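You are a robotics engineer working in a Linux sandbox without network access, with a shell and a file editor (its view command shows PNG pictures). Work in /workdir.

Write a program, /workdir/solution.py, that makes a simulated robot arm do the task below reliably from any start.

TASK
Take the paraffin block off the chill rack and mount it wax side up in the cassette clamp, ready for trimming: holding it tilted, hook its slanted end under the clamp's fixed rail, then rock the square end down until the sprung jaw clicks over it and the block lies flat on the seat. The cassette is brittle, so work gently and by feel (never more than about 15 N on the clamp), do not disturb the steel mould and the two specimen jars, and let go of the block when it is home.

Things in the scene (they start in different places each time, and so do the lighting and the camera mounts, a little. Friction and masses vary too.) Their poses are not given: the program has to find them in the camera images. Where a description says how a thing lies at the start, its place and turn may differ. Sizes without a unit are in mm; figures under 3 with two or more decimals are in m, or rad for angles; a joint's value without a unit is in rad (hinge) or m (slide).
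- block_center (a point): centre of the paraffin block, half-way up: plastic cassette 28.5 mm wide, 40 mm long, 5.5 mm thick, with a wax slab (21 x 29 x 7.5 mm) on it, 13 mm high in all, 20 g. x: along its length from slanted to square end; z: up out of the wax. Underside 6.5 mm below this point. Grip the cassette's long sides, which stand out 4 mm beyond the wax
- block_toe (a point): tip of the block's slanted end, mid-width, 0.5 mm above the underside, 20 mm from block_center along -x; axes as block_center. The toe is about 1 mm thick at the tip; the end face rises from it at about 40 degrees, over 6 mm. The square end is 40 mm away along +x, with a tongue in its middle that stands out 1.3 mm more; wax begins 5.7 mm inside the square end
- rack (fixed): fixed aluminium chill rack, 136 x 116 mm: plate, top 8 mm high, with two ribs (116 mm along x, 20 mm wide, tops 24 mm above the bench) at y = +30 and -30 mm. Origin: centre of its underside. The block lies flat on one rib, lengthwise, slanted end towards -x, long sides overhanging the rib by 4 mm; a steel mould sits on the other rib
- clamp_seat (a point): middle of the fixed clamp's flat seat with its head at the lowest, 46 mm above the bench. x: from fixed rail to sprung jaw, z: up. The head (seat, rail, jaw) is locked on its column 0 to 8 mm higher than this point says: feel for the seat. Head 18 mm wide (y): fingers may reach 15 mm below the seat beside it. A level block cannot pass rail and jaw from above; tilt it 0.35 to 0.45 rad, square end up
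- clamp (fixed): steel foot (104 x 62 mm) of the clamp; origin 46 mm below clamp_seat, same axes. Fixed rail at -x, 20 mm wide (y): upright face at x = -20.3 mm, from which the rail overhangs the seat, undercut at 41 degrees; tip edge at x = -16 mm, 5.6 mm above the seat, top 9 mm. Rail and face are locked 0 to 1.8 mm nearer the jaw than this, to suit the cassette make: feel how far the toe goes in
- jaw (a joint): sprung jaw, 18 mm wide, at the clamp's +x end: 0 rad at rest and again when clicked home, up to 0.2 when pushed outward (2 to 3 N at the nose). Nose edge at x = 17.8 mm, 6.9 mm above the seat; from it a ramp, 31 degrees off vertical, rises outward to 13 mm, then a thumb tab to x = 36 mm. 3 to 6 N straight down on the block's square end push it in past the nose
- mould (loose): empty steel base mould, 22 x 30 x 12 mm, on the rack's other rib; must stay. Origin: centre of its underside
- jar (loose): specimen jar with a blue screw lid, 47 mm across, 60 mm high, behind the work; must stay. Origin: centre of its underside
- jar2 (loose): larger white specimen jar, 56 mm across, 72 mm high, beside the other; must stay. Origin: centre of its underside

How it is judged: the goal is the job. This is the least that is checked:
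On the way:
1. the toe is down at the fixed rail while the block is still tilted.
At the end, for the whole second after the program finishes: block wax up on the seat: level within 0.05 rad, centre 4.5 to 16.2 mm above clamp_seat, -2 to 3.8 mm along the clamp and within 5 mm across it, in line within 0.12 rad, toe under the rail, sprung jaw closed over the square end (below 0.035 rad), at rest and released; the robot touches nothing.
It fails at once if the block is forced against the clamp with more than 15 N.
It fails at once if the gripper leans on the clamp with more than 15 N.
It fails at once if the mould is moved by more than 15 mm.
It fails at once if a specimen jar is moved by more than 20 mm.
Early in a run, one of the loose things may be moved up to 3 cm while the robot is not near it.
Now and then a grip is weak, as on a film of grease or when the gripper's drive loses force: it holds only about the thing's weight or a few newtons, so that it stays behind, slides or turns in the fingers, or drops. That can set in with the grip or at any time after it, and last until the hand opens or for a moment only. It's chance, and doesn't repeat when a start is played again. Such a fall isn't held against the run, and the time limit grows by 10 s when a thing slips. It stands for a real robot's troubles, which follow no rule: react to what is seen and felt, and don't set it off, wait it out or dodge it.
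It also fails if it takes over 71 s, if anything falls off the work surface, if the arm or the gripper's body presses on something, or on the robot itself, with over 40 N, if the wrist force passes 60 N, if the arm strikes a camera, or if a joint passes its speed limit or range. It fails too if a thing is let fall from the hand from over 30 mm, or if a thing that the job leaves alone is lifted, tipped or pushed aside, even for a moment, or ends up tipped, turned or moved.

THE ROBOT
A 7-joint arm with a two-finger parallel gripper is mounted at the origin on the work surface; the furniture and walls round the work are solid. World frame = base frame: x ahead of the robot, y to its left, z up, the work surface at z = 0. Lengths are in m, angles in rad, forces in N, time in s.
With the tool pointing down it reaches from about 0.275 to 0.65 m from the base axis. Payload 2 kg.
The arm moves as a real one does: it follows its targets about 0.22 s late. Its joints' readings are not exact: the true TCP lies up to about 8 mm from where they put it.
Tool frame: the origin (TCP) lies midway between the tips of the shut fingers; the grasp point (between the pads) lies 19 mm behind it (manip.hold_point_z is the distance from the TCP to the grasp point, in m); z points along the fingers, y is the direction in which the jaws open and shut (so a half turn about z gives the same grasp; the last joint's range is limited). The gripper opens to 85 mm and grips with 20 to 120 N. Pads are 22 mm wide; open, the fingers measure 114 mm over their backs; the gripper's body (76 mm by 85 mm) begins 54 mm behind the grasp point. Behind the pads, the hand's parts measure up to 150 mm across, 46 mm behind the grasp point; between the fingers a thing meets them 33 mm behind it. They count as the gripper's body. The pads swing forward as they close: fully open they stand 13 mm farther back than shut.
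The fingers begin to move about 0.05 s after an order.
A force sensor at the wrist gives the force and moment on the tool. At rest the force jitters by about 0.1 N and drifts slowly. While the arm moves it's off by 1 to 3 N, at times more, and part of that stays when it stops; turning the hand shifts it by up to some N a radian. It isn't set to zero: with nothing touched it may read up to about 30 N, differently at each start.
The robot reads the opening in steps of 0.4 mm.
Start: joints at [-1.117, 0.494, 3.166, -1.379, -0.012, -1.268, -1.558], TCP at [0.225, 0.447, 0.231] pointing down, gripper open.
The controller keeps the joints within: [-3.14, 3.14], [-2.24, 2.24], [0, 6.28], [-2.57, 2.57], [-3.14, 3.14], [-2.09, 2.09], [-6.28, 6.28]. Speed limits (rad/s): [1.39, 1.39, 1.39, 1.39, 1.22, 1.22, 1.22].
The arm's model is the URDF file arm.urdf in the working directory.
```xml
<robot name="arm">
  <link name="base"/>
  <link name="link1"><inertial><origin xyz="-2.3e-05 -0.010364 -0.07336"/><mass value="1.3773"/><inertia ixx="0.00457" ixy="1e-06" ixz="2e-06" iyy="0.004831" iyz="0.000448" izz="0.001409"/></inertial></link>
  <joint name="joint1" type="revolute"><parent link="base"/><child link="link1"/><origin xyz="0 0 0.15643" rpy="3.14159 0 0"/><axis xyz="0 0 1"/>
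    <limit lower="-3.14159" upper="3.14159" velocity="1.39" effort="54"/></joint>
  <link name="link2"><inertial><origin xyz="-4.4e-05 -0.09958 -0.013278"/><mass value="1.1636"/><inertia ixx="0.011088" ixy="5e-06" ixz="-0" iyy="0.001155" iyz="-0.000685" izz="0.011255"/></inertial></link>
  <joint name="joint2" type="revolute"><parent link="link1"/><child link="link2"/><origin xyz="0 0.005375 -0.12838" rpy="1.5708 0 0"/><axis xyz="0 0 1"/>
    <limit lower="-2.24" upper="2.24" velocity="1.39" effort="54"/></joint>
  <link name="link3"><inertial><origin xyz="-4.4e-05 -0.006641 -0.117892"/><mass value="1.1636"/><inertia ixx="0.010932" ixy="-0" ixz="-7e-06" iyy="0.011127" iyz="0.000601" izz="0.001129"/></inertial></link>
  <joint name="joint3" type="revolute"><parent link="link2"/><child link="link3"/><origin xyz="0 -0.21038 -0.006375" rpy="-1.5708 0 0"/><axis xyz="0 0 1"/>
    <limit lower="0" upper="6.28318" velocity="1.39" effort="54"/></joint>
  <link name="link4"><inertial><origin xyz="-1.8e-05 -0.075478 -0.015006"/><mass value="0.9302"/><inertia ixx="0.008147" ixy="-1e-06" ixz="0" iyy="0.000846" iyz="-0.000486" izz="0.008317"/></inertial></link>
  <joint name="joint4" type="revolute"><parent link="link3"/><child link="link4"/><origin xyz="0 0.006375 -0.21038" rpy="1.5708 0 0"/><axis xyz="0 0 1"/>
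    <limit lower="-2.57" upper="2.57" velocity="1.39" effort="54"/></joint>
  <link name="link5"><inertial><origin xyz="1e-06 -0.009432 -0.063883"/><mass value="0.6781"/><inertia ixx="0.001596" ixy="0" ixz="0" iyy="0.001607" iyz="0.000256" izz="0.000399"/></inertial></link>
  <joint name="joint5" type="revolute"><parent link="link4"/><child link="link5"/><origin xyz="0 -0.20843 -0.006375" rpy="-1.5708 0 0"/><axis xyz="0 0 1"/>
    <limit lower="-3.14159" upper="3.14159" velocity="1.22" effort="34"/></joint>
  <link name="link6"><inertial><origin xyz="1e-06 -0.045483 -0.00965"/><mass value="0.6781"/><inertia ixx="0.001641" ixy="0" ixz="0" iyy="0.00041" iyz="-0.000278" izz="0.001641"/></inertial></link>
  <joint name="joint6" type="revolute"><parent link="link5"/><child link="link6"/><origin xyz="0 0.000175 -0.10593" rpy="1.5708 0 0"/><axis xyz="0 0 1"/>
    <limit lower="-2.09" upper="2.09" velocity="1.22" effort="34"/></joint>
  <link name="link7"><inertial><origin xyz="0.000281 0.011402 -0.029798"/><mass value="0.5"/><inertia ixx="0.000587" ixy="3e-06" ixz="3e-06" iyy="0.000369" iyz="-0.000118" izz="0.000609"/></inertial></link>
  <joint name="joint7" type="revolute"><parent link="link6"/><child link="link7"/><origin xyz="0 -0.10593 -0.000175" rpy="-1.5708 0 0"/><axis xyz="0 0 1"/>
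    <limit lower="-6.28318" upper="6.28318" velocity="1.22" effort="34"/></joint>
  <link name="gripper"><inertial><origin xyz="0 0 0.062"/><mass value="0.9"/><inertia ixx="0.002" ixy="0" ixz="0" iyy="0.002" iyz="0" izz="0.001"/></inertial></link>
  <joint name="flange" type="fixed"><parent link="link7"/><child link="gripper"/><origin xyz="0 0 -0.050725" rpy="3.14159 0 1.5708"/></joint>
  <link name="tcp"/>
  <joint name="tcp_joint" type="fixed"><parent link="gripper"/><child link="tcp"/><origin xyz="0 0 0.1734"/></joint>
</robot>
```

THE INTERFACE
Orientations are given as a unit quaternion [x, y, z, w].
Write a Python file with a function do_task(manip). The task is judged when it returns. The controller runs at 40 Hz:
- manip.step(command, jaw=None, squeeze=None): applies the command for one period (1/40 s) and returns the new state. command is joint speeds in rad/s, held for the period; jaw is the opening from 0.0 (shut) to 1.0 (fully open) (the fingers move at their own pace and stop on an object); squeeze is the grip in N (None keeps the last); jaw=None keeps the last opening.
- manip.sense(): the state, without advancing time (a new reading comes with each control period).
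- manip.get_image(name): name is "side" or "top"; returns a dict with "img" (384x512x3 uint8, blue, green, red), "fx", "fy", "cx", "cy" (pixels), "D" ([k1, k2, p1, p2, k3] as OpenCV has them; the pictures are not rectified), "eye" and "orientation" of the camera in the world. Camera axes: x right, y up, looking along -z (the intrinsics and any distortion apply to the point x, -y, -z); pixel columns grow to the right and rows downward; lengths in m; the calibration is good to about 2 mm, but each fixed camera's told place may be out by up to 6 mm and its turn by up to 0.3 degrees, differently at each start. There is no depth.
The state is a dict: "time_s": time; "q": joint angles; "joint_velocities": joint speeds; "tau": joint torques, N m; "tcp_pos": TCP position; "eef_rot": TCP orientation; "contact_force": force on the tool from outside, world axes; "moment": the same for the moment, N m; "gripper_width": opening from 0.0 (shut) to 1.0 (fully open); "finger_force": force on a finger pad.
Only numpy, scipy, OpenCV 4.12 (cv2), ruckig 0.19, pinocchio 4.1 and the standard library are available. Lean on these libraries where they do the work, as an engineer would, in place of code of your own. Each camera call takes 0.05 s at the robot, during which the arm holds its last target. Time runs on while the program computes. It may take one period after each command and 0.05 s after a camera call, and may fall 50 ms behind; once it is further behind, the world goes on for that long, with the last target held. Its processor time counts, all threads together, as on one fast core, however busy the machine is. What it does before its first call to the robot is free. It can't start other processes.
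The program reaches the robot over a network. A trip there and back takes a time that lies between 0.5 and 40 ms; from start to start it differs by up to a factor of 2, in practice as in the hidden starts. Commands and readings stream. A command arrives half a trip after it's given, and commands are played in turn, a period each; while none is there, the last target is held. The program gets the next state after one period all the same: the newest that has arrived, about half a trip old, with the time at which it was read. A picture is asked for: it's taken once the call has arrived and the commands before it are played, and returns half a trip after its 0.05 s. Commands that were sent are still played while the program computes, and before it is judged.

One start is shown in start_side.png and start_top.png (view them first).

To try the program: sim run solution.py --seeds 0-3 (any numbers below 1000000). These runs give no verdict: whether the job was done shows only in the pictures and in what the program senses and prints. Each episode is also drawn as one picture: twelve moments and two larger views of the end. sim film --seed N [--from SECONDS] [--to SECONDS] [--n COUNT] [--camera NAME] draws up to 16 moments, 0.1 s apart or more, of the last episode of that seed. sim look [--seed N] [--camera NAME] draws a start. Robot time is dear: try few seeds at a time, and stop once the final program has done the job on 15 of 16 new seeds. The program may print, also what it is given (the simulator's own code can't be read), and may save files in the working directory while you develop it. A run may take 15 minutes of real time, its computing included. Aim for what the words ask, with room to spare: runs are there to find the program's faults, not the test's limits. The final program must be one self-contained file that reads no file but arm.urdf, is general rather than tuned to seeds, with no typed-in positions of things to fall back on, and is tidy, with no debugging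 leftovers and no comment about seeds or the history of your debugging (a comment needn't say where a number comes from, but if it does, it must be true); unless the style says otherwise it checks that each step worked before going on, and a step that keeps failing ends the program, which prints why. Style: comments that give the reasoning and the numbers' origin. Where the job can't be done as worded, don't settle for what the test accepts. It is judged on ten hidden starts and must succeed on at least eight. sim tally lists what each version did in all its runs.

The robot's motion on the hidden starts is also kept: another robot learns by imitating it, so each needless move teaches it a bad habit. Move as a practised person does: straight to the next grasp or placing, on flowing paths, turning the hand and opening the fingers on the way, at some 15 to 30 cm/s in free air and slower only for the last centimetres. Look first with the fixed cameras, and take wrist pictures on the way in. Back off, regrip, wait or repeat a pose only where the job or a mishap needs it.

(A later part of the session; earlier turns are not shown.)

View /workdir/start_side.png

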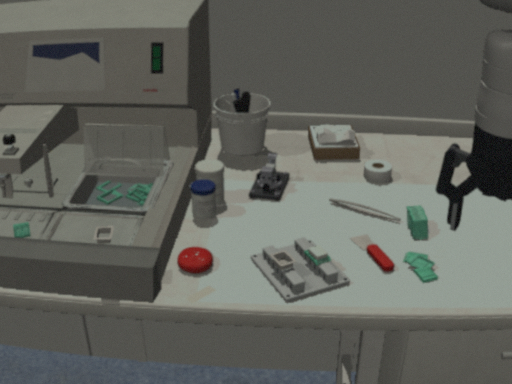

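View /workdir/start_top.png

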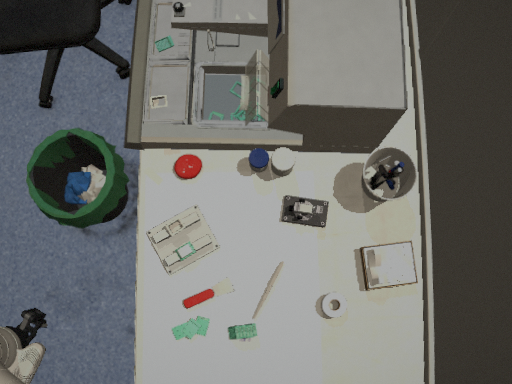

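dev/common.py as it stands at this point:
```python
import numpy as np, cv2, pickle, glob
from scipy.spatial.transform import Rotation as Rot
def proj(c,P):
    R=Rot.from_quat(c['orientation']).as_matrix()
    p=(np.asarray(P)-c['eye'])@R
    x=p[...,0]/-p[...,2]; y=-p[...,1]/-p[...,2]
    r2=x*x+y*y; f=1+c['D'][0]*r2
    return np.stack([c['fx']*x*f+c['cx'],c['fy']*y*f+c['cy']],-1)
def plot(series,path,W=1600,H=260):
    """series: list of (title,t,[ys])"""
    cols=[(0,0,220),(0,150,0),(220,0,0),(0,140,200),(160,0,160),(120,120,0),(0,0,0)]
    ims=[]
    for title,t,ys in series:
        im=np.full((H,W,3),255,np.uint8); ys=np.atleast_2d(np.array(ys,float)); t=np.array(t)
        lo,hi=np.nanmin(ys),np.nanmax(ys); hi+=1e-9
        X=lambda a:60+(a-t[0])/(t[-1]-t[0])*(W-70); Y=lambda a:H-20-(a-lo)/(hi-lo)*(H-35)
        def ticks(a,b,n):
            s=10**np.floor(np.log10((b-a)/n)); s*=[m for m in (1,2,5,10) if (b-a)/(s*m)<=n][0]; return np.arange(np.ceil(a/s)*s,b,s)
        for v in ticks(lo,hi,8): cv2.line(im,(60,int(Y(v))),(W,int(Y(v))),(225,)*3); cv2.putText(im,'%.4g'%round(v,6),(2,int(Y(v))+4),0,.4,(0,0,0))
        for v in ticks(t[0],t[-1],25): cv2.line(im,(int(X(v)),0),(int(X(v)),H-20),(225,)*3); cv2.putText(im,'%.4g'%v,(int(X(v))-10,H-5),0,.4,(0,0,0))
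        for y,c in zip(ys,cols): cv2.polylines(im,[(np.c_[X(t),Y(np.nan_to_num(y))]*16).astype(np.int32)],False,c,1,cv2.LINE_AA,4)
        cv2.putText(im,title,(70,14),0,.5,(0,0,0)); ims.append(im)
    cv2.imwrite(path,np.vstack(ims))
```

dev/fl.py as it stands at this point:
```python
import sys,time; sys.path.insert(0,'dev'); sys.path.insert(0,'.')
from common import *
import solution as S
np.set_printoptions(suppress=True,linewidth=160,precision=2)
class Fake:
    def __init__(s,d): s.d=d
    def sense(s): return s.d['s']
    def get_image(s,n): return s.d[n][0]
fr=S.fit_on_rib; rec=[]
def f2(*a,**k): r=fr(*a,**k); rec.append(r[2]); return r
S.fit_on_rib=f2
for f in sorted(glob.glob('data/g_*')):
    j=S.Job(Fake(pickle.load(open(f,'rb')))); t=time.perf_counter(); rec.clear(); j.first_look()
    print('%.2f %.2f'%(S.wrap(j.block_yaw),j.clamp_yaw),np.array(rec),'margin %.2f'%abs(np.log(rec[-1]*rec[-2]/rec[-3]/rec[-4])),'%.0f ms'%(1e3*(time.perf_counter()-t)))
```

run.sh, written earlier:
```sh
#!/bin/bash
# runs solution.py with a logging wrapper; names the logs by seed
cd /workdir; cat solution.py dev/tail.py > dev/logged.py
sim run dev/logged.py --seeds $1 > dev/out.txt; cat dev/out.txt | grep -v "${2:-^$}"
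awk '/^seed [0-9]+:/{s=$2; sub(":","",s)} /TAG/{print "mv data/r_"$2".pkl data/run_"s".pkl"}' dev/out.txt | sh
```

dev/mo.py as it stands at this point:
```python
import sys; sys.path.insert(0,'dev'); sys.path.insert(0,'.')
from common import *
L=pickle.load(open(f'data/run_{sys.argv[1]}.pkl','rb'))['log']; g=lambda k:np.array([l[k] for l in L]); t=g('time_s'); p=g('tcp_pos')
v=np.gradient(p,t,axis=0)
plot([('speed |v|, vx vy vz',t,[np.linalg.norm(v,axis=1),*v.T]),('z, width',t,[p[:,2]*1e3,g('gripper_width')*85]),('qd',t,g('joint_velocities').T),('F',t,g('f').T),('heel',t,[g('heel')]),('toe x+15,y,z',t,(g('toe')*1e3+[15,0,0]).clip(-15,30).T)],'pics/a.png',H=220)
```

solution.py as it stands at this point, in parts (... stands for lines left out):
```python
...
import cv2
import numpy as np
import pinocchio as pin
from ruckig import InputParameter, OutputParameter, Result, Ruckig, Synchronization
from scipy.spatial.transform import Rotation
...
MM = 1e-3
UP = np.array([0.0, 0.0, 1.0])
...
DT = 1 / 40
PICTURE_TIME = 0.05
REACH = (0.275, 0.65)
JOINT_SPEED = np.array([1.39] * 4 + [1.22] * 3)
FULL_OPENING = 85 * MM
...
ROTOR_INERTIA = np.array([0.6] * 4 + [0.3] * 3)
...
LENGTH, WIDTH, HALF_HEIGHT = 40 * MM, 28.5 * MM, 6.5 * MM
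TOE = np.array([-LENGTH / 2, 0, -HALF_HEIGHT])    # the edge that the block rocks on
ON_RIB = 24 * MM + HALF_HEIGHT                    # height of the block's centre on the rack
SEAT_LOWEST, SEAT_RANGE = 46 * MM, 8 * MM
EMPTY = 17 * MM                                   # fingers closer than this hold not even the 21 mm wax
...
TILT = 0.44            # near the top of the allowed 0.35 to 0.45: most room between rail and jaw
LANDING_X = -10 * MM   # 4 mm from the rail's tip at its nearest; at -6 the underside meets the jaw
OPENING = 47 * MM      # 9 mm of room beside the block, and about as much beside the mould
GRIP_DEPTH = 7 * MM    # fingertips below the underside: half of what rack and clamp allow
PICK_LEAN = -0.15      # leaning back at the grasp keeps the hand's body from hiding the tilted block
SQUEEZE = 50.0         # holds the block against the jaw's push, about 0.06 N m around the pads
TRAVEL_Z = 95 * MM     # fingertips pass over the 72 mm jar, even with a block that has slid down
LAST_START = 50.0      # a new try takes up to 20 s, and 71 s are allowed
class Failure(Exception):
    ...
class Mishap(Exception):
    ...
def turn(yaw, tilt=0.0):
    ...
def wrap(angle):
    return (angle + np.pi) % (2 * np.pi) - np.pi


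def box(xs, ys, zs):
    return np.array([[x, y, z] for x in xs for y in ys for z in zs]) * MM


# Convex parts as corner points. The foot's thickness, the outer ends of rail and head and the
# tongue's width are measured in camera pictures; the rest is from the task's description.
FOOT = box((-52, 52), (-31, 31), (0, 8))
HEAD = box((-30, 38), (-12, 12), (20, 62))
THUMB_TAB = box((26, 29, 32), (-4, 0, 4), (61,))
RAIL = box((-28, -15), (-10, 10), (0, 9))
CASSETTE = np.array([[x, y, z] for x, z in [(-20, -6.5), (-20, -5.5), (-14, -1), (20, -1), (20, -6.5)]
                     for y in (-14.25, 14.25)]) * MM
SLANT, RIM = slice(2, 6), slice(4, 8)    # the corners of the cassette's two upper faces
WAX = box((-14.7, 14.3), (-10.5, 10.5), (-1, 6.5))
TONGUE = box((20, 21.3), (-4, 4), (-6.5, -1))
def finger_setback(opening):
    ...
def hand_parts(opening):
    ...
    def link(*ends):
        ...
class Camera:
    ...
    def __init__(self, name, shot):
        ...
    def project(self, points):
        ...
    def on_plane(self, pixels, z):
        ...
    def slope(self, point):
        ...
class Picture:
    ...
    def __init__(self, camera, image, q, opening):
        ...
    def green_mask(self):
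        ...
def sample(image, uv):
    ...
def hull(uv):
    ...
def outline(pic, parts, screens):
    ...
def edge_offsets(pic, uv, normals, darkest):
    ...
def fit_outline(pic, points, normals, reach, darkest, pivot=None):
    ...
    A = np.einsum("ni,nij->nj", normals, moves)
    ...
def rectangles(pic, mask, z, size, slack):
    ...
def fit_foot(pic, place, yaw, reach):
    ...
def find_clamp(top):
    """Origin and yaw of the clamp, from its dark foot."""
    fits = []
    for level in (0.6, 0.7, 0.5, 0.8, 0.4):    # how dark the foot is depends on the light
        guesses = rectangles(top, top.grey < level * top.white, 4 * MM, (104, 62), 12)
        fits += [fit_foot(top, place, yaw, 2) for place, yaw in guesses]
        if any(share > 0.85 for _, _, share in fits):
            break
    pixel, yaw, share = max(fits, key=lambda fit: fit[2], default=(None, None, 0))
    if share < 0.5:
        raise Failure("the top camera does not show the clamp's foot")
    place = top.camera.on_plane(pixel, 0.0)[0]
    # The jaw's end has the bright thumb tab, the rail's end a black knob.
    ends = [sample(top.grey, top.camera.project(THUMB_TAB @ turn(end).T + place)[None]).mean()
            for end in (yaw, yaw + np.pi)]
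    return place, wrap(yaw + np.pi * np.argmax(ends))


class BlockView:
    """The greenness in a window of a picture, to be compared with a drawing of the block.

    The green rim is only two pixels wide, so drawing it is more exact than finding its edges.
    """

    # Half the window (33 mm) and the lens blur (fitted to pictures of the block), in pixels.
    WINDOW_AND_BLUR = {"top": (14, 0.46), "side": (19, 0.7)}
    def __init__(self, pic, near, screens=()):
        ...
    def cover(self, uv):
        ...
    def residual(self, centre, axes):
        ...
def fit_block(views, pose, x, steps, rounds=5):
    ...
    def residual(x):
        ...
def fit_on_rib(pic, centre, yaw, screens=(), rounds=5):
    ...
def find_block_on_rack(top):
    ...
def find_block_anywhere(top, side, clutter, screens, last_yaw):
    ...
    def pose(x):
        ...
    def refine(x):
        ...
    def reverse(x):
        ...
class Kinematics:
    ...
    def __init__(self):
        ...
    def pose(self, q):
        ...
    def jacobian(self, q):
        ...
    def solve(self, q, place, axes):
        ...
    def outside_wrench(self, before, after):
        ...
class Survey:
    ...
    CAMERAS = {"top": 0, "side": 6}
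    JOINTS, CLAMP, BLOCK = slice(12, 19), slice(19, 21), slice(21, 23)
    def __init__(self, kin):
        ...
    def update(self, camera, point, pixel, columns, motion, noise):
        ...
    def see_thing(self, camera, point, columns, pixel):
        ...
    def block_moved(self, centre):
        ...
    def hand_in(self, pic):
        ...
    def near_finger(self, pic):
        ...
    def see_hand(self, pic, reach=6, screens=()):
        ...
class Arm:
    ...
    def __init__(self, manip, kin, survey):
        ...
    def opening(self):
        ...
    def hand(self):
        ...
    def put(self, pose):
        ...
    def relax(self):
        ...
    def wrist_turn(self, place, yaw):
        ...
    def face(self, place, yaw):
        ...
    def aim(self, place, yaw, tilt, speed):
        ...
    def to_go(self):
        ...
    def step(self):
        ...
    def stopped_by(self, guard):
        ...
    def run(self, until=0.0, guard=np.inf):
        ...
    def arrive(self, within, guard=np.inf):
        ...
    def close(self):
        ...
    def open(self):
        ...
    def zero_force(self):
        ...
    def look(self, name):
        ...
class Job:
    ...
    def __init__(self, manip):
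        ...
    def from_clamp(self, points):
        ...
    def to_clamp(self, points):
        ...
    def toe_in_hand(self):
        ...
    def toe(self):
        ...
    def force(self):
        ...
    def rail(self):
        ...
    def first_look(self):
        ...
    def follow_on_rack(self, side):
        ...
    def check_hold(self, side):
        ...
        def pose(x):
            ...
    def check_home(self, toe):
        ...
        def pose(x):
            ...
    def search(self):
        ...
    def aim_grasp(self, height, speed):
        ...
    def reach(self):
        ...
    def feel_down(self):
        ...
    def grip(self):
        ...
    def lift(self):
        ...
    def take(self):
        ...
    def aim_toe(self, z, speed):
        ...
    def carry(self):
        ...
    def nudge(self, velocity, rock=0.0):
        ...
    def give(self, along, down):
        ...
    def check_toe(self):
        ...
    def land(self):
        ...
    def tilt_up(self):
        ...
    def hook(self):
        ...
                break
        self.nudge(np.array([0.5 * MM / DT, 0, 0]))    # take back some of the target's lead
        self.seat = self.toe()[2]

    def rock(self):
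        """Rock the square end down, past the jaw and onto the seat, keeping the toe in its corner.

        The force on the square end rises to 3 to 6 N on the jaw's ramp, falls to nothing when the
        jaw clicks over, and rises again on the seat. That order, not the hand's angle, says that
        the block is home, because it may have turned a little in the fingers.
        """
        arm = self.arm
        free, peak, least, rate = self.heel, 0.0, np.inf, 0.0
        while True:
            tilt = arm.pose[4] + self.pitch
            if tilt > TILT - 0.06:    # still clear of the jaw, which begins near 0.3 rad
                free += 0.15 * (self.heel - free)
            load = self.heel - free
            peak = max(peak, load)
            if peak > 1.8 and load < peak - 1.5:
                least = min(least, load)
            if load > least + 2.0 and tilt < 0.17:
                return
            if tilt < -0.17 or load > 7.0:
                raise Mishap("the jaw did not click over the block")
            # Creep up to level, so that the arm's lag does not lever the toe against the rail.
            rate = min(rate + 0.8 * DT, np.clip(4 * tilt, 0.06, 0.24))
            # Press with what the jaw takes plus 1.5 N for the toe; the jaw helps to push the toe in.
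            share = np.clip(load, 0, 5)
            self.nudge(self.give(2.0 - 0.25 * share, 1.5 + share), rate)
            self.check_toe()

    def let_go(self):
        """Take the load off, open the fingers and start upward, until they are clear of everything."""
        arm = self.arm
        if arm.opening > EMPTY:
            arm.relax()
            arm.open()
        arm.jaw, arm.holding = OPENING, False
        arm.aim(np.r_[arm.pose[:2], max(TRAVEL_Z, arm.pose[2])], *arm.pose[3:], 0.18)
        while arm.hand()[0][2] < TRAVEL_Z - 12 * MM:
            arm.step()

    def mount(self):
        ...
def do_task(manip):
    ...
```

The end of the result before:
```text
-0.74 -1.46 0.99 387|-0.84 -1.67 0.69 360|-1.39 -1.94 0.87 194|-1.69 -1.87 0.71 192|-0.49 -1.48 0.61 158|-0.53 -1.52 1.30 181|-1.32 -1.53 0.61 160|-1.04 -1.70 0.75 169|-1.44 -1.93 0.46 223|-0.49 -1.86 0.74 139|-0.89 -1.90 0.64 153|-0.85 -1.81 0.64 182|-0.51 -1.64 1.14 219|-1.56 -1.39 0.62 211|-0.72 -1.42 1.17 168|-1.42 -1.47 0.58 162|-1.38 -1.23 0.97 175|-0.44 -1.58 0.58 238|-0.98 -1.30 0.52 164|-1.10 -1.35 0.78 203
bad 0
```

```bash
cd /workdir; export OMP_NUM_THREADS=1; for s in $(seq 100 159); do f=$(sim look --seed $s --camera top | awk '{print $2}'); mv $f looks/top_$s.png; done
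cat > dev/lk.py <<'E'
import sys; sys.path.insert(0,'dev'); sys.path.insert(0,'.')
from common import *
import solution as S
shot=pickle.load(open('data/g_0.29970.0183.pkl','rb'))['top'][0]; R=[]
for f in sorted(glob.glob('looks/*.png')):
    top=S.Picture(S.Camera('top',shot),cv2.imread(f),None,0)
    try:
        p,y=S.find_clamp(top); sh=S.fit_foot(top,p,y,2)[2]; c,d=S.find_block_on_rack(top); d=(d+2.6)%np.pi-2.6
        m=[S.fit_on_rib(top,c,d+e)[2] for e in (0,np.pi)]; R.append([*p[:2],y,sh,*c[:2],d,m[0],np.log(m[1]/m[0])])
    except S.Failure as e: print(f,e)
R=np.array(R); np.set_printoptions(precision=3,suppress=True,linewidth=150); print(len(R),'clamp x y yaw share | block x y yaw misfit end-margin'); print(np.percentile(R,[0,2,10,50,90,100],axis=0))
E
python3 dev/lk.py; dev/run.sh 30-35 "# see\|drawn\|first_look\|\[0. 0.\]\|follow_on"
```

```text
90 clamp x y yaw share | block x y yaw misfit end-margin
[[ 0.389 -0.219 -2.01   0.667  0.407  0.029 -1.74   0.046  0.003]
 [ 0.42  -0.199 -1.961  0.803  0.413  0.047 -1.703  0.052  0.073]
 [ 0.444 -0.176 -1.907  0.881  0.435  0.067 -1.487  0.062  0.148]
 [ 0.507 -0.146 -1.58   0.993  0.481  0.12  -1.041  0.093  0.284]
 [ 0.553 -0.111 -1.215  1.     0.545  0.167 -0.485  0.123  0.431]
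 [ 0.604 -0.065  1.945  1.     0.58   0.223 -0.284  0.195  0.574]]
seed 30: ran (14.67 s)
  peaks : {'wrist_N': 5.32, 'joint_speed': 0.41}
       # grip ('3.98', ([-0.65, -0.  , 13.  ]), 27.0, 49)
       # fit check_hold [-1.39 -0.04] 0.175
       # land ('8.50', ([-9.98, -0.04,  6.3 ]), 0.44, 49)
       # hook ('9.68', ([-15.21,   0.06,   6.4 ]), 0.442, 49)
       # rock ('12.35', ([-18.36,   0.42,   7.04]), -0.008, 49)
       # fit check_home [-0.46  1.46 -0.03] 0.130
    The block is mounted.
seed 31: ran (14.68 s, 0.05 s of it while the program computed)
  peaks : {'wrist_N': 4.41, 'joint_speed': 0.4}
       # grip ('4.10', ([-0.67, -0.  , 12.99]), 27.0, 49)
       # fit check_hold [ 1.92 -0.18] 0.277
       # land ('8.21', ([-9.97, -0.02,  7.69]), 0.44, 49)
       # hook ('9.71', ([-17.48,   0.12,   7.76]), 0.442, 49)
       # rock ('12.38', ([-20.57,   0.2 ,   7.64]), -0.008, 50)
       # fit check_home [ 1.29 -0.12  0.01] 0.297
    The block is mounted.
seed 32: ran (14.42 s)
  peaks : {'wrist_N': 4.02, 'joint_speed': 0.88}
       # grip ('3.55', ([-0.51, -0.  , 12.96]), 27.0, 49)
       # fit check_hold [ 0.79 -0.05] 0.208
       # land ('7.88', ([-9.97, -0.02,  7.37]), 0.44, 49)
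       # hook ('9.40', ([-17.61,   0.06,   7.45]), 0.442, 49)
       # rock ('12.10', ([-20.21,   0.18,   7.51]), -0.009, 50)
       # fit check_home [-0.1  -0.55 -0.02] 0.336
    The block is mounted.
seed 33: ran (15.28 s, 0.05 s of it while the program computed)
  peaks : {'wrist_N': 3.59, 'joint_speed': 0.79}
       # grip ('3.70', ([-0.53, -0.  , 13.01]), 27.0, 49)
       # fit check_hold [ 1.18 -0.02] 0.133
       # land ('8.71', ([-9.98, -0.02,  3.7 ]), 0.44, 49)
       # hook ('10.28', ([-17.87,   0.14,   3.76]), 0.442, 49)
       # rock ('12.96', ([-20.77,   0.19,   3.32]), -0.008, 50)
       # fit check_home [ 0.11 -0.19 -0.03] 0.187
    The block is mounted.
seed 34: ran (14.27 s, 0.05 s of it while the program computed)
  peaks : {'wrist_N': 6.63, 'joint_speed': 0.37}
       # grip ('3.88', ([-0.66,  0.  , 12.92]), 27.0, 49)
       # fit check_hold [ 1.03 -0.09] 0.324
       # land ('8.68', ([-9.88, -0.01,  4.23]), 0.44, 7)
       # hook ('10.50', ([-20.04,  -0.03,   1.83]), 0.442, 50)
       # rock ('11.95', ([-21.68,   0.12,   2.41]), 0.177, 50)
       # fit check_home [-0.68  3.21  0.03] 0.277
    The block is mounted.
seed 35: ran (15.61 s)
  peaks : {'wrist_N': 4.73, 'joint_speed': 0.44}
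       # grip ('3.88', ([-0.68,  0.  , 12.95]), 27.0, 49)
       # fit check_hold [-0.25 -0.03] 0.223
       # land ('9.00', ([-10.  ,  -0.04,   1.55]), 0.44, 49)
       # hook ('10.53', ([-17.82,   0.07,   1.66]), 0.442, 49)
       # rock ('13.25', ([-19.83,   0.1 ,   2.17]), -0.009, 50)
       # fit check_home [-0.66 -0.96  0.06] 0.236
    The block is mounted.
6 run
```

```bash
cd /workdir; export OMP_NUM_THREADS=1; cat > dev/lk2.py <<'E'
import sys; sys.path.insert(0,'dev'); sys.path.insert(0,'.')
from common import *
import solution as S
shot=pickle.load(open('data/g_0.29970.0183.pkl','rb'))['top'][0]; R=[]
for f in sorted(glob.glob('looks/*.png')):
    im=cv2.imread(f); top=S.Picture(S.Camera('top',shot),im,None,0)
    p,y=S.find_clamp(top); y0=y; y=y-np.pi*(y>0)
    e=[S.sample(top.grey,top.camera.project(S.THUMB_TAB@S.turn(a).T+p)[None]).mean() for a in (y,y+np.pi)]
    c=cv2.resize(cv2.getRectSubPix(im,(70,50),tuple(top.camera.project(p)[0])),None,fx=6,fy=6,interpolation=cv2.INTER_CUBIC)
    cv2.putText(c,'%s %.2f %.2f sh %.2f'%(f[10:-4],y0,e[0]/e[1],S.fit_foot(top,p,y,2)[2]),(5,20),0,.6,(0,0,255),2); R.append((e[0]/e[1],c))
R.sort(key=lambda r:r[0]); print(np.round([r[0] for r in R],2))
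cv2.imwrite('pics/a.png',np.vstack([np.hstack([r[1] for r in R[i*4:i*4+4]]) for i in range(2)]))
for f in sorted(glob.glob('data/run_*')):
    L=[l for l in pickle.load(open(f,'rb'))['log'] if 'rock' in l['where'] and 'heel' in l]
    if L:
        h=np.array([l['heel'] for l in L]); k=h.argmax() if h.argmax()<len(h)-8 else h[:-15].argmax(); print(f[9:-4],'start %.1f early drop %.1f peak %.1f min %.1f'%(h[0],(np.maximum.accumulate(h[:k+1])-h[:k+1]).max(),h[k],h[k:].min()))
E
python3 dev/lk2.py
```

View /workdir/pics/a.png

```text
[0.89 0.92 0.93 0.95 0.99 0.99 1.   1.01 1.01 1.03 1.03 1.04 1.05 1.05
 1.05 1.06 1.06 1.07 1.07 1.07 1.08 1.08 1.08 1.1  1.1  1.11 1.11 1.12
 1.12 1.12 1.12 1.13 1.13 1.14 1.14 1.14 1.15 1.16 1.16 1.17 1.17 1.18
 1.18 1.18 1.18 1.18 1.2  1.2  1.21 1.21 1.21 1.22 1.22 1.23 1.24 1.24
 1.24 1.25 1.25 1.25 1.26 1.26 1.26 1.27 1.27 1.27 1.27 1.29 1.3  1.3
 1.3  1.35 1.35 1.4  1.4  1.41 1.45 1.45 1.46 1.46 1.49 1.51 1.51 1.57
 1.6  1.64 1.72 1.77 1.85 1.97]
10 start -0.4 early drop 0.5 peak 3.8 min -1.8
11 start -0.8 early drop 0.5 peak 3.4 min -2.6
12 start 0.7 early drop 0.6 peak 5.2 min -0.7
13 start 0.0 early drop 0.3 peak 5.1 min 0.1
14 start -0.8 early drop 0.5 peak 4.6 min -1.1
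15 start -0.4 early drop 0.5 peak 3.7 min -1.5
16 start -1.3 early drop 0.4 peak 5.1 min -2.2
17 start 0.0 early drop 0.7 peak 3.4 min -0.9
18 start 0.0 early drop 0.8 peak 4.7 min 0.1
30 start -0.3 early drop 0.6 peak 4.3 min -1.7
31 start -0.2 early drop 0.6 peak 3.6 min -1.8
32 start -0.4 early drop 0.8 peak 3.4 min -1.3
33 start -0.3 early drop 0.6 peak 3.2 min -1.6
34 start -0.3 early drop 0.4 peak 5.1 min 0.2
35 start -0.1 early drop 0.6 peak 4.6 min -0.7
8 start 0.2 early drop 0.6 peak 4.1 min -0.9
9 start -0.1 early drop 2.4 peak 4.1 min -1.6
```

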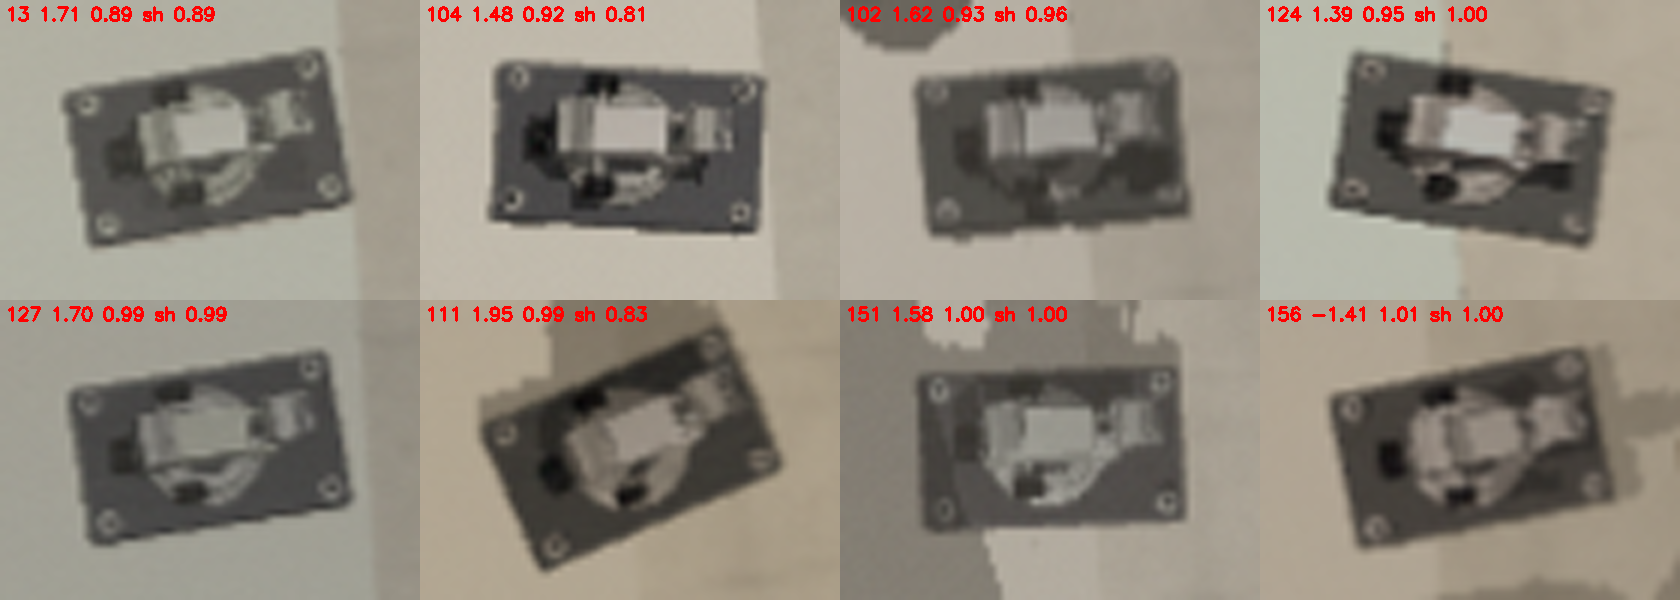

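```bash
cd /workdir; export OMP_NUM_THREADS=1; python3 - <<'E'
s=open('solution.py').read()
def rep(a,b):
    global s
    assert s.count(a)==1,(s.count(a),a); s=s.replace(a,b)
def block(a,b,new):
    global s
    i=s.index(a); j=s.index(b,i); s=s[:i]+new+s[j:]
rep("THUMB_TAB = box((26, 29, 32), (-4, 0, 4), (61,))","KNOBS = np.vstack([box((-36, -33), (-3, 0, 3), (27,)), box((-13, -10, -7), (-21, -18, 18, 21), (27,))])")
rep("""# Convex parts as corner points. The foot's thickness, the outer ends of rail and head and the
# tongue's width are measured in camera pictures; the rest is from the task's description.""",
"""# Convex parts as corner points (KNOBS: points on three black knobs). The foot's thickness, the knobs,
# the outer sizes of head and rail and the tongue's width are estimated from camera pictures; the
# rest is from the task's description.""")
block("    # The jaw's end has the bright","class BlockView",'''    # The knobs are all in the rail's half; the same places in the jaw's half are bright steel.
    ends = [sample(top.grey, top.camera.project(KNOBS @ turn(end).T + place)[None]).mean()
            for end in (yaw, yaw + np.pi)]
    return place, wrap(yaw + np.pi * np.argmin(ends))


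''')
block("        The force on the square end rises","    def let_go",'''        The force on the square end rises to 3 to 6 N on the jaw's ramp, falls by over 4 N when the
        jaw clicks over, and rises again on the seat. That order, not the hand's angle, says that
        the block is home, because it may have turned in the fingers.
        """
        arm = self.arm
        peak, least, rate = self.heel, np.inf, 0.0
        while self.heel < least + 2.0:
            peak = max(peak, self.heel)
            if self.heel < peak - 2.8:
                least = min(least, self.heel)
            tilt = arm.pose[4] + self.pitch
            if tilt < -0.17 or self.heel > 7.0:
                raise Mishap("the jaw did not click over the block")
            # Creep up to level, so that the arm's lag does not lever the toe against the rail.
            rate = min(rate + 0.8 * DT, np.clip(4 * tilt, 0.06, 0.24))
            # Press with what the jaw takes plus 1.5 N for the toe; the jaw helps to push the toe in.
            share = np.clip(self.heel, 0, 5)
            self.nudge(self.give(2.0 - 0.25 * share, 1.5 + share), rate)
            self.check_toe()

''')
open('solution.py','w').write(s)
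E
sed -i 's/S.THUMB_TAB/S.KNOBS/; s/e\[0\]\/e\[1\]/e[1]\/e[0]/g' dev/lk2.py; python3 dev/lk2.py | head -7;  python3 dev/fl.py | awk '{print $2}' | paste -sd' '; sed -n '/^class Job/,$p' solution.py
```

```text
[1.43 1.46 1.47 1.49 1.5  1.52 1.52 1.53 1.61 1.61 1.65 1.68 1.7  1.71
 1.75 1.77 1.77 1.77 1.78 1.82 1.87 1.92 1.93 1.94 2.02 2.04 2.06 2.17
 2.17 2.28 2.33 2.35 2.38 2.4  2.43 2.48 2.48 2.48 2.5  2.58 2.63 2.63
 2.63 2.67 2.67 2.69 2.71 2.71 2.78 2.79 2.86 2.89 2.91 2.93 2.97 2.99
 2.99 2.99 2.99 3.01 3.09 3.11 3.14 3.15 3.15 3.2  3.2  3.28 3.31 3.36
 3.4  3.41 3.42 3.42 3.43 3.49 3.56 3.6  3.64 3.65 3.66 3.69 3.72 3.89
 3.93 3.94 3.98 4.04 4.11 4.35]
-1.46 -1.67 -1.94 -1.87 -1.48 -1.52 -1.53 -1.70 -1.93 -1.86 -1.90 -1.81 -1.64 -1.39 -1.42 -1.47 -1.23 -1.58 -1.30 -1.35
class Job:
    """The steps of the task, and what is known about block and clamp."""

    def __init__(self, manip):
        kin = Kinematics()
        self.survey = Survey(kin)
        self.arm = Arm(manip, kin, self.survey)
        self.clamp_yaw = self.block_yaw = self.block_tilt = 0.0
        self.clutter = None                # top-view mask of the green things that are not the block
        self.lies = "rack"                 # where the block is: on the "rack", in the "clamp" or "astray"
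        self.seat = SEAT_RANGE / 2         # the seat's height in clamp axes, until it has been felt
        self.held, self.pitch = np.zeros(3), 0.0    # the block's centre and tilt in the hand's axes
        self.heel = 0.0                    # upward force on the square end

    # Geometry.

    def from_clamp(self, points):
        return points @ turn(self.clamp_yaw).T + self.survey.clamp + SEAT_LOWEST * UP

    def to_clamp(self, points):
        return (points - self.survey.clamp - SEAT_LOWEST * UP) @ turn(self.clamp_yaw)

    def toe_in_hand(self):
        return self.held + turn(0, self.pitch) @ TOE

    def toe(self):
        """Where the held block's toe is, in clamp axes."""
        place, axes = self.arm.hand()
        return self.to_clamp(place + axes @ self.toe_in_hand())

    def force(self):
        """The force on the hand, in clamp axes."""
        return self.arm.wrench[:3] @ turn(self.clamp_yaw)

    def rail(self):
        return self.from_clamp(RAIL + self.seat * UP)

    # Looking.

    def first_look(self):
        """Find clamp and block, and tie both cameras and the arm together."""
        survey = self.survey
        top, side = self.arm.look("top"), self.arm.look("side")
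        survey.clamp, self.clamp_yaw = find_clamp(top)
        survey.block, direction = find_block_on_rack(top)
        for point, columns in ((survey.clamp, survey.CLAMP), (survey.block, survey.BLOCK)):
            survey.see_thing(top.camera, point, columns, top.camera.project(point)[0])
        clutter = cv2.dilate(top.green_mask(), np.ones((7, 7)))
        block_pixel = np.round(top.camera.project(survey.block)[0]).astype(int)
        self.clutter = cv2.circle(clutter, block_pixel.tolist(), 18, 0, -1) > 0

        # The cameras may disagree by 2 x (6 mm + 0.3 degrees), which is 13 pixels from the side.
        pixel, _, share = fit_foot(side, survey.clamp, self.clamp_yaw, 13)
        if share < 0.3 or not survey.see_thing(side.camera, survey.clamp, survey.CLAMP, pixel):
            raise Failure("the side camera does not show the clamp where the top camera does")

        # Slanted and square end differ little, so let both cameras judge both ways round.
        ends = [[fit_on_rib(pic, survey.block, yaw) for pic in (top, side)] for yaw in (direction, direction + np.pi)]
        (_, top_yaw, _), (centre, side_yaw, _) = min(ends, key=lambda fits: fits[0][2] * fits[1][2])
        self.block_yaw = (top_yaw + side_yaw) / 2
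        survey.see_thing(side.camera, survey.block, survey.BLOCK, side.camera.project(centre)[0])
        for pic in (top, side):
            survey.see_hand(pic, reach=10)

    def follow_on_rack(self, side):
        """Check that the block is still on its rib, up to 3 cm further along. Returns whether it has moved."""
        survey, screens = self.survey, self.survey.near_finger(side)
        centre, yaw, misfit = fit_on_rib(side, survey.block, self.block_yaw, screens)
        if misfit < 0.35 and np.linalg.norm(centre - survey.block) < 3 * MM and abs(yaw - self.block_yaw) < 0.15:
            return False
        guesses = [survey.block + turn(self.block_yaw)[:, 0] * along * MM for along in range(-30, 31, 6)]
        guess = min(guesses, key=lambda guess: fit_on_rib(side, guess, self.block_yaw, screens, rounds=0)[2])
        centre, yaw, misfit = fit_on_rib(side, guess, self.block_yaw, screens, rounds=8)
        # One camera cannot tell a block that fell off its rib from one that lies nearer to it.
        if misfit > 0.35 or abs((centre - survey.block) @ turn(self.block_yaw)[:, 1]) > 7 * MM:
            self.lies = "astray"
            raise Mishap("the block is no longer on its rib")
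        survey.block_moved(centre)
        self.block_yaw = yaw
        return True

    def check_hold(self, side):
        """Correct the block's pose in the hand if it has slid or turned. Returns whether it may have."""
        place, axes = self.survey.kin.pose(side.q + self.survey.joint_error)
        axes = axes * self.arm.flip
        centre = place + axes @ self.held

        def pose(x):
            return centre - x[0] * UP, axes @ turn(0, self.pitch + x[1])

        view = [BlockView(side, centre, self.survey.near_finger(side))]
        fits = [fit_block(view, pose, (drop * MM, 0), (2 * MM, 0.12), rounds=0) for drop in range(0, 20, 3)]
        (drop, turned), misfit = fit_block(view, pose, min(fits, key=lambda fit: fit[1])[0], (2 * MM, 0.12))
        if misfit > 0.7:
            return True
        # Shadows on the rim fake up to 2 mm and 0.25 rad, but then hardly improve the fit.
        has_dropped, has_turned = drop > 2 * MM, abs(turned) > 0.2 and misfit < 0.6 * fits[0][1]
        if has_dropped:
            self.held = self.held - drop * axes[2] * [1, 0, 1]
        if has_turned:
            self.pitch = np.clip(self.pitch + turned, -0.2, 0.9)    # keeps the hand within 0.65 rad of upright
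        return has_dropped or has_turned

    def check_home(self, toe):
        """Does the block lie where the fingers left it, and level? Until the click it is tilted over 0.1 rad."""
        def pose(x):
            axes = turn(self.clamp_yaw, x[2])
            return self.from_clamp(toe + [0, x[0], x[1]]) - axes @ TOE, axes

        side = self.arm.look("side")
        view = BlockView(side, pose([0, 0, 0])[0], [self.rail()])
        x, misfit = fit_block([view], pose, (0, 0, 0.05), (2 * MM, 2 * MM, 0.12))
        if misfit > 0.8 or np.abs(x[:2]).max() > 5 * MM or x[2] > 0.1:    # level is seen to about 0.03 rad
            raise Mishap("the block does not look seated")

    def search(self):
        """Draw the arm back out of the top camera's way and find the block again."""
        arm = self.arm
        back = arm.pose[:2] * (REACH[0] + 0.05) / np.linalg.norm(arm.pose[:2])
        arm.aim(np.r_[back, TRAVEL_Z + 0.02], arm.pose[3], 0.0, 0.25)
        arm.arrive(10 * MM)
        top, side = arm.look("top"), arm.look("side")
        centre, yaw, tilt = find_block_anywhere(top, side, self.clutter, [self.rail()], arm.pose[3])
        x, y, z = self.to_clamp(centre + turn(yaw, tilt) @ TOE)
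        # Is the toe on the seat, give or take 3 mm? Then closing the fingers centres and aligns it.
        on_seat = -24 * MM < x < 0 and abs(y) < 8 * MM and -3 * MM < z < SEAT_RANGE + 3 * MM
        if on_seat and abs(wrap(yaw - self.clamp_yaw)) < 0.3:
            self.lies, yaw = "clamp", self.clamp_yaw
            centre = self.from_clamp(self.to_clamp(centre) * [1, 0, 1])
        else:
            self.lies = "astray"
            if abs(tilt) < 0.08:    # within the fit's noise: it lies flat
                tilt = 0.0
        self.survey.block_moved(centre)
        self.block_yaw, self.block_tilt = yaw, tilt

    # Moving.

    def aim_grasp(self, height, speed):
        """Aim at the grasp, or at `height` above it, with the pads' middle on the cassette's middle."""
        lean = PICK_LEAN if self.lies == "rack" else np.clip(self.block_tilt, -0.3, 0.3)
        middle = self.survey.block - turn(self.block_yaw, self.block_tilt)[:, 2] * 3.75 * MM
        tips = middle - turn(self.block_yaw, lean)[:, 2] * (2.75 * MM + GRIP_DEPTH)
        self.arm.aim(tips + height * UP, self.block_yaw, lean, speed)
        return tips

    def reach(self):
        """Bring the open fingers down beside the cassette, looking on the way."""
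        arm, survey = self.arm, self.survey
        arm.face(survey.block, self.block_yaw)
        arm.jaw = OPENING
        self.aim_grasp(max(TRAVEL_Z - survey.block[2] + HALF_HEIGHT + GRIP_DEPTH, 45 * MM), 0.28)
        if arm.to_go() > 0.3:
            # Nearer than 0.2 m the forearm hides the fingers from above.
            arm.run(until=0.22)
            survey.see_hand(arm.look("top"))
        arm.run(until=30 * MM)
        # At 28 mm the fingertips are still above wax and mould. The picture is taken before the
        # hand gets there, so it need not stop, and the near finger does not yet hide the block.
        self.aim_grasp(28 * MM, 0.15)
        arm.run(until=8 * MM)
        side = arm.look("side")
        survey.see_hand(side)
        if self.lies == "astray":
            return self.feel_down()
        if self.lies == "rack" and self.follow_on_rack(side):
            self.aim_grasp(28 * MM, 0.15)
            arm.arrive(3 * MM)
        self.aim_grasp(0, 0.09)
        if not arm.arrive(2.5 * MM, guard=3.0):
            self.lies = "astray"
            raise Mishap("the fingers met something on their way down")
        arm.zero_force()

    def feel_down(self):
        """Lower the fingers beside a block that may lie on the bench, until they are deep enough or touch."""
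        arm = self.arm
        depth = self.aim_grasp(GRIP_DEPTH + 6 * MM, 0.05)[2]
        if not arm.arrive(2 * MM, guard=3.0):
            raise Mishap("the fingers met something on their way down")
        arm.zero_force()
        while arm.hand()[0][2] > depth and arm.wrench[2] < 1.0:
            arm.put(arm.pose - [0, 0, 8 * MM * DT, 0, 0])
            arm.step()
        touched = arm.wrench[2] >= 1.0
        arm.relax()
        if touched:
            # If that was what the block lies on, touch knows its height better than the cameras.
            resting = arm.pose[2] + finger_setback(OPENING) + HALF_HEIGHT
            if self.block_tilt == 0 and abs(resting - self.survey.block[2]) < 4 * MM:
                self.survey.block[2] = resting
            # The fingertips swing forward as they close: make room for that.
            rise = finger_setback(OPENING) - finger_setback(WIDTH) + 0.5 * MM
            arm.aim(arm.pose[:3] + rise * UP, *arm.pose[3:], 0.03)
            arm.arrive(0.3 * MM)

    def grip(self):
        """Close on the cassette's long sides, and note how the block lies in the hand."""
        arm = self.arm
        arm.close()
        if abs(arm.opening - WIDTH) > 3.5 * MM:    # the pads give by 1.5 to 2 mm
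            self.lies = "astray"
            raise Mishap("the fingers did not close on the cassette's sides")
        arm.relax()    # a finger may have come up against the rib
        place, axes = arm.hand()
        self.held = (self.survey.block - place) @ axes * [1, 0, 1]
        self.pitch = self.block_tilt - np.arcsin(axes[2, 0])
        arm.holding = True

    def lift(self):
        """Start upward. If the pads' force fades, set the block down again and return False."""
        arm, start = self.arm, self.arm.pose.copy()
        if self.lies == "astray":    # it may be caught under something
            arm.aim(start[:3] + 8 * MM * UP, *start[3:], 0.015)
            if not arm.run(until=MM, guard=9.0):
                raise Mishap("the block is caught")
        arm.aim(np.r_[start[:2], max(TRAVEL_Z, start[2] + 45 * MM)], *start[3:], 0.2)
        while arm.to_go() > 30 * MM:
            arm.step()
            if arm.state["finger_force"] < SQUEEZE / 2:
                arm.relax()
                arm.aim(start[:3], *start[3:], 0.05)
                if not arm.arrive(MM, guard=5.0):
                    raise Mishap("the block has slid in the fingers")
                return False
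        return True

    def take(self):
        """Grip and lift; a grip that feels weak is opened and taken anew."""
        for _ in range(3):
            self.grip()
            if self.lift():
                return
            print("The grip feels weak: gripping again.")
            self.arm.open()
        raise Mishap("the grip stays weak")

    def aim_toe(self, z, speed):
        """Aim the tilted block's toe at height z (clamp axes) over its landing place."""
        lean = TILT - self.pitch
        toe = self.from_clamp(np.array([LANDING_X, 0, z]))
        self.arm.aim(toe - turn(self.clamp_yaw, lean) @ self.toe_in_hand(), self.clamp_yaw, lean, speed)

    def carry(self):
        """Swing over to the clamp while tilting, and check hand and block on the way down."""
        arm, survey = self.arm, self.survey
        self.aim_toe(TRAVEL_Z - SEAT_LOWEST, 0.28)
        arm.run(until=max(arm.to_go() - 25 * MM, 25 * MM))
        self.lies = "astray"    # a block that falls from here on does not land where it was
        arm.run(until=25 * MM)
        # Against the dark foot the black hand has no outline.
        survey.see_hand(arm.look("top"), screens=[self.from_clamp(FOOT - SEAT_LOWEST * UP)])
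        # The rail's top may be as high as 17 mm: look while the toe is still well above it.
        self.aim_toe(26 * MM, 0.12)
        arm.run(until=4 * MM)
        side = arm.look("side")
        place, axes = arm.hand()
        block = (np.vstack([CASSETTE, WAX]) @ turn(0, self.pitch).T + self.held) @ axes.T + place
        if not survey.see_hand(side, screens=[block]):
            print("The fingers were not found over the clamp: relying on the earlier sightings.")
        if self.check_hold(side):
            print("The block seems to have shifted in the fingers: landing slowly.")
            self.aim_toe(26 * MM, 0.1)
            arm.arrive(2 * MM)
            self.aim_toe(SEAT_RANGE + 9 * MM, 0.05)
        else:
            self.aim_toe(SEAT_RANGE + 4 * MM, 0.06)
        arm.arrive(2.5 * MM, guard=1.5)    # an early touch is simply the landing

    # Feeling.

    def nudge(self, velocity, rock=0.0):
        """One period: move the toe at `velocity` (clamp axes) and lower the square end at `rock` rad/s."""
        arm, offset = self.arm, self.toe_in_hand()
        toe = arm.pose[:3] + turn(*arm.pose[3:]) @ offset + turn(self.clamp_yaw) @ velocity * DT
        yaw, lean = arm.pose[3], arm.pose[4] - rock * DT
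        arm.put(np.r_[toe - turn(yaw, lean) @ offset, yaw, lean])
        arm.step()
        # The moment about the toe, over the block's length, is the force on the square end.
        axes = arm.hand()[1]
        moment = arm.wrench[3:] - np.cross(axes @ offset, arm.wrench[:3])
        self.heel += 0.3 * (-moment @ axes[:, 1] / LENGTH - self.heel)

    def give(self, along, down):
        """The toe's velocity that makes it press with `along` newtons to the rail and `down` to the seat.

        The arm's stiffness measures about 2 N/mm along the clamp and 5 N/mm downward, so these
        gains (mm/s per N) settle in about 0.2 s, slow enough for the force's delay of under 0.1 s.
        """
        return np.clip((self.force() - [along, 0, down]) * [2.5, 0.7, 1.3] * MM, -6 * MM, 6 * MM)

    def check_toe(self):
        """A toe that seems to sink into seat or rail means that the block is sliding in the fingers."""
        x, _, z = self.toe()
        if z < self.seat - 4 * MM or x < -26 * MM:
            raise Mishap("the block slides in the fingers")

    def land(self):
        """Lower the toe until it touches the seat. At 5 mm/s the arm's lag presses with less than 5 N."""
        self.arm.zero_force()
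        self.seat, self.heel = 0.0, 0.0
        while self.force()[2] < 0.5:
            self.nudge(-5 * MM * UP)
            self.check_toe()
        self.nudge(0.5 * MM / DT * UP)    # take back half of the target's lead
        self.seat = self.toe()[2]
        if self.arm.opening < WIDTH - 4 * MM:
            raise Mishap("the block has slid down and is held by its wax")

    def tilt_up(self):
        """Raise the square end of a block gripped in the clamp. Returns False if the jaw holds it down."""
        self.seat, self.heel, rate = self.toe()[2], 0.0, 0.0
        while self.arm.pose[4] + self.pitch < TILT:
            rate = min(rate + 0.6 * DT, 0.2)
            self.nudge(self.give(0.0, 1.0 + min(self.heel, 0)), -rate)
            self.check_toe()
            if self.heel < -3.5:    # the nose's friction alone accounts for up to 2.5 N
                self.arm.relax()
                return self.arm.pose[4] + self.pitch > 0.2
        return True

    def hook(self):
        """Slide the toe along the seat until the rail stops it."""
        speed, trail = 7 * MM, [self.toe()[0]] * 3
        while True:
            self.nudge(self.give(0.0, 1.5) * [0, 1, 1] - [speed, 0, 0])
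            self.check_toe()
            trail.append(self.toe()[0])
            stalled = trail[-4] - trail[-1] < 0.5 * speed * 3 * DT
            along, _, down = self.force()
            # Friction measures about 0.6 of the load. The tilted toe stops at -18 to -16 mm, so
            # well short of that only a much firmer stop counts.
            firm = 1.2 + 0.8 * max(down, 0) if trail[-1] < -13 * MM else 4.0
            if along > 6.0 or (stalled and along > firm):
                break
        self.nudge(np.array([0.5 * MM / DT, 0, 0]))    # take back some of the target's lead
        self.seat = self.toe()[2]

    def rock(self):
        """Rock the square end down, past the jaw and onto the seat, keeping the toe in its corner.

        The force on the square end rises to 3 to 6 N on the jaw's ramp, falls by over 4 N when the
        jaw clicks over, and rises again on the seat. That order, not the hand's angle, says that
        the block is home, because it may have turned in the fingers.
        """
        arm = self.arm
        peak, least, rate = self.heel, np.inf, 0.0
        while self.heel < least + 2.0:
            peak = max(peak, self.heel)
            if self.heel < peak - 2.8:
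                least = min(least, self.heel)
            tilt = arm.pose[4] + self.pitch
            if tilt < -0.17 or self.heel > 7.0:
                raise Mishap("the jaw did not click over the block")
            # Creep up to level, so that the arm's lag does not lever the toe against the rail.
            rate = min(rate + 0.8 * DT, np.clip(4 * tilt, 0.06, 0.24))
            # Press with what the jaw takes plus 1.5 N for the toe; the jaw helps to push the toe in.
            share = np.clip(self.heel, 0, 5)
            self.nudge(self.give(2.0 - 0.25 * share, 1.5 + share), rate)
            self.check_toe()

    def let_go(self):
        """Take the load off, open the fingers and start upward, until they are clear of everything."""
        arm = self.arm
        if arm.opening > EMPTY:
            arm.relax()
            arm.open()
        arm.jaw, arm.holding = OPENING, False
        arm.aim(np.r_[arm.pose[:2], max(TRAVEL_Z, arm.pose[2])], *arm.pose[3:], 0.18)
        while arm.hand()[0][2] < TRAVEL_Z - 12 * MM:
            arm.step()

    def mount(self):
        """One try, from wherever the block lies."""
        self.reach()
        if self.lies == "clamp":
            self.grip()
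            if not self.tilt_up():
                print("The jaw already holds the block down.")
                return self.let_go()
        else:
            self.take()
            self.carry()
            self.land()
        self.hook()
        self.rock()
        toe = self.toe()
        self.let_go()
        self.check_home(toe)


def do_task(manip):
    job = Job(manip)
    try:
        job.first_look()
        while True:
            try:
                job.mount()
                break
            except Mishap as mishap:
                print(f"Mishap: {mishap}.")
                job.let_go()
                if job.arm.state["time_s"] > LAST_START:
                    raise Failure(f"no time is left for another try after {mishap}") from None
                if job.lies != "rack":
                    job.search()
        print("The block is mounted.")
    except Failure as failure:
        print(f"Giving up: {failure}.")
    job.arm.run()    # end the last move smoothly
```

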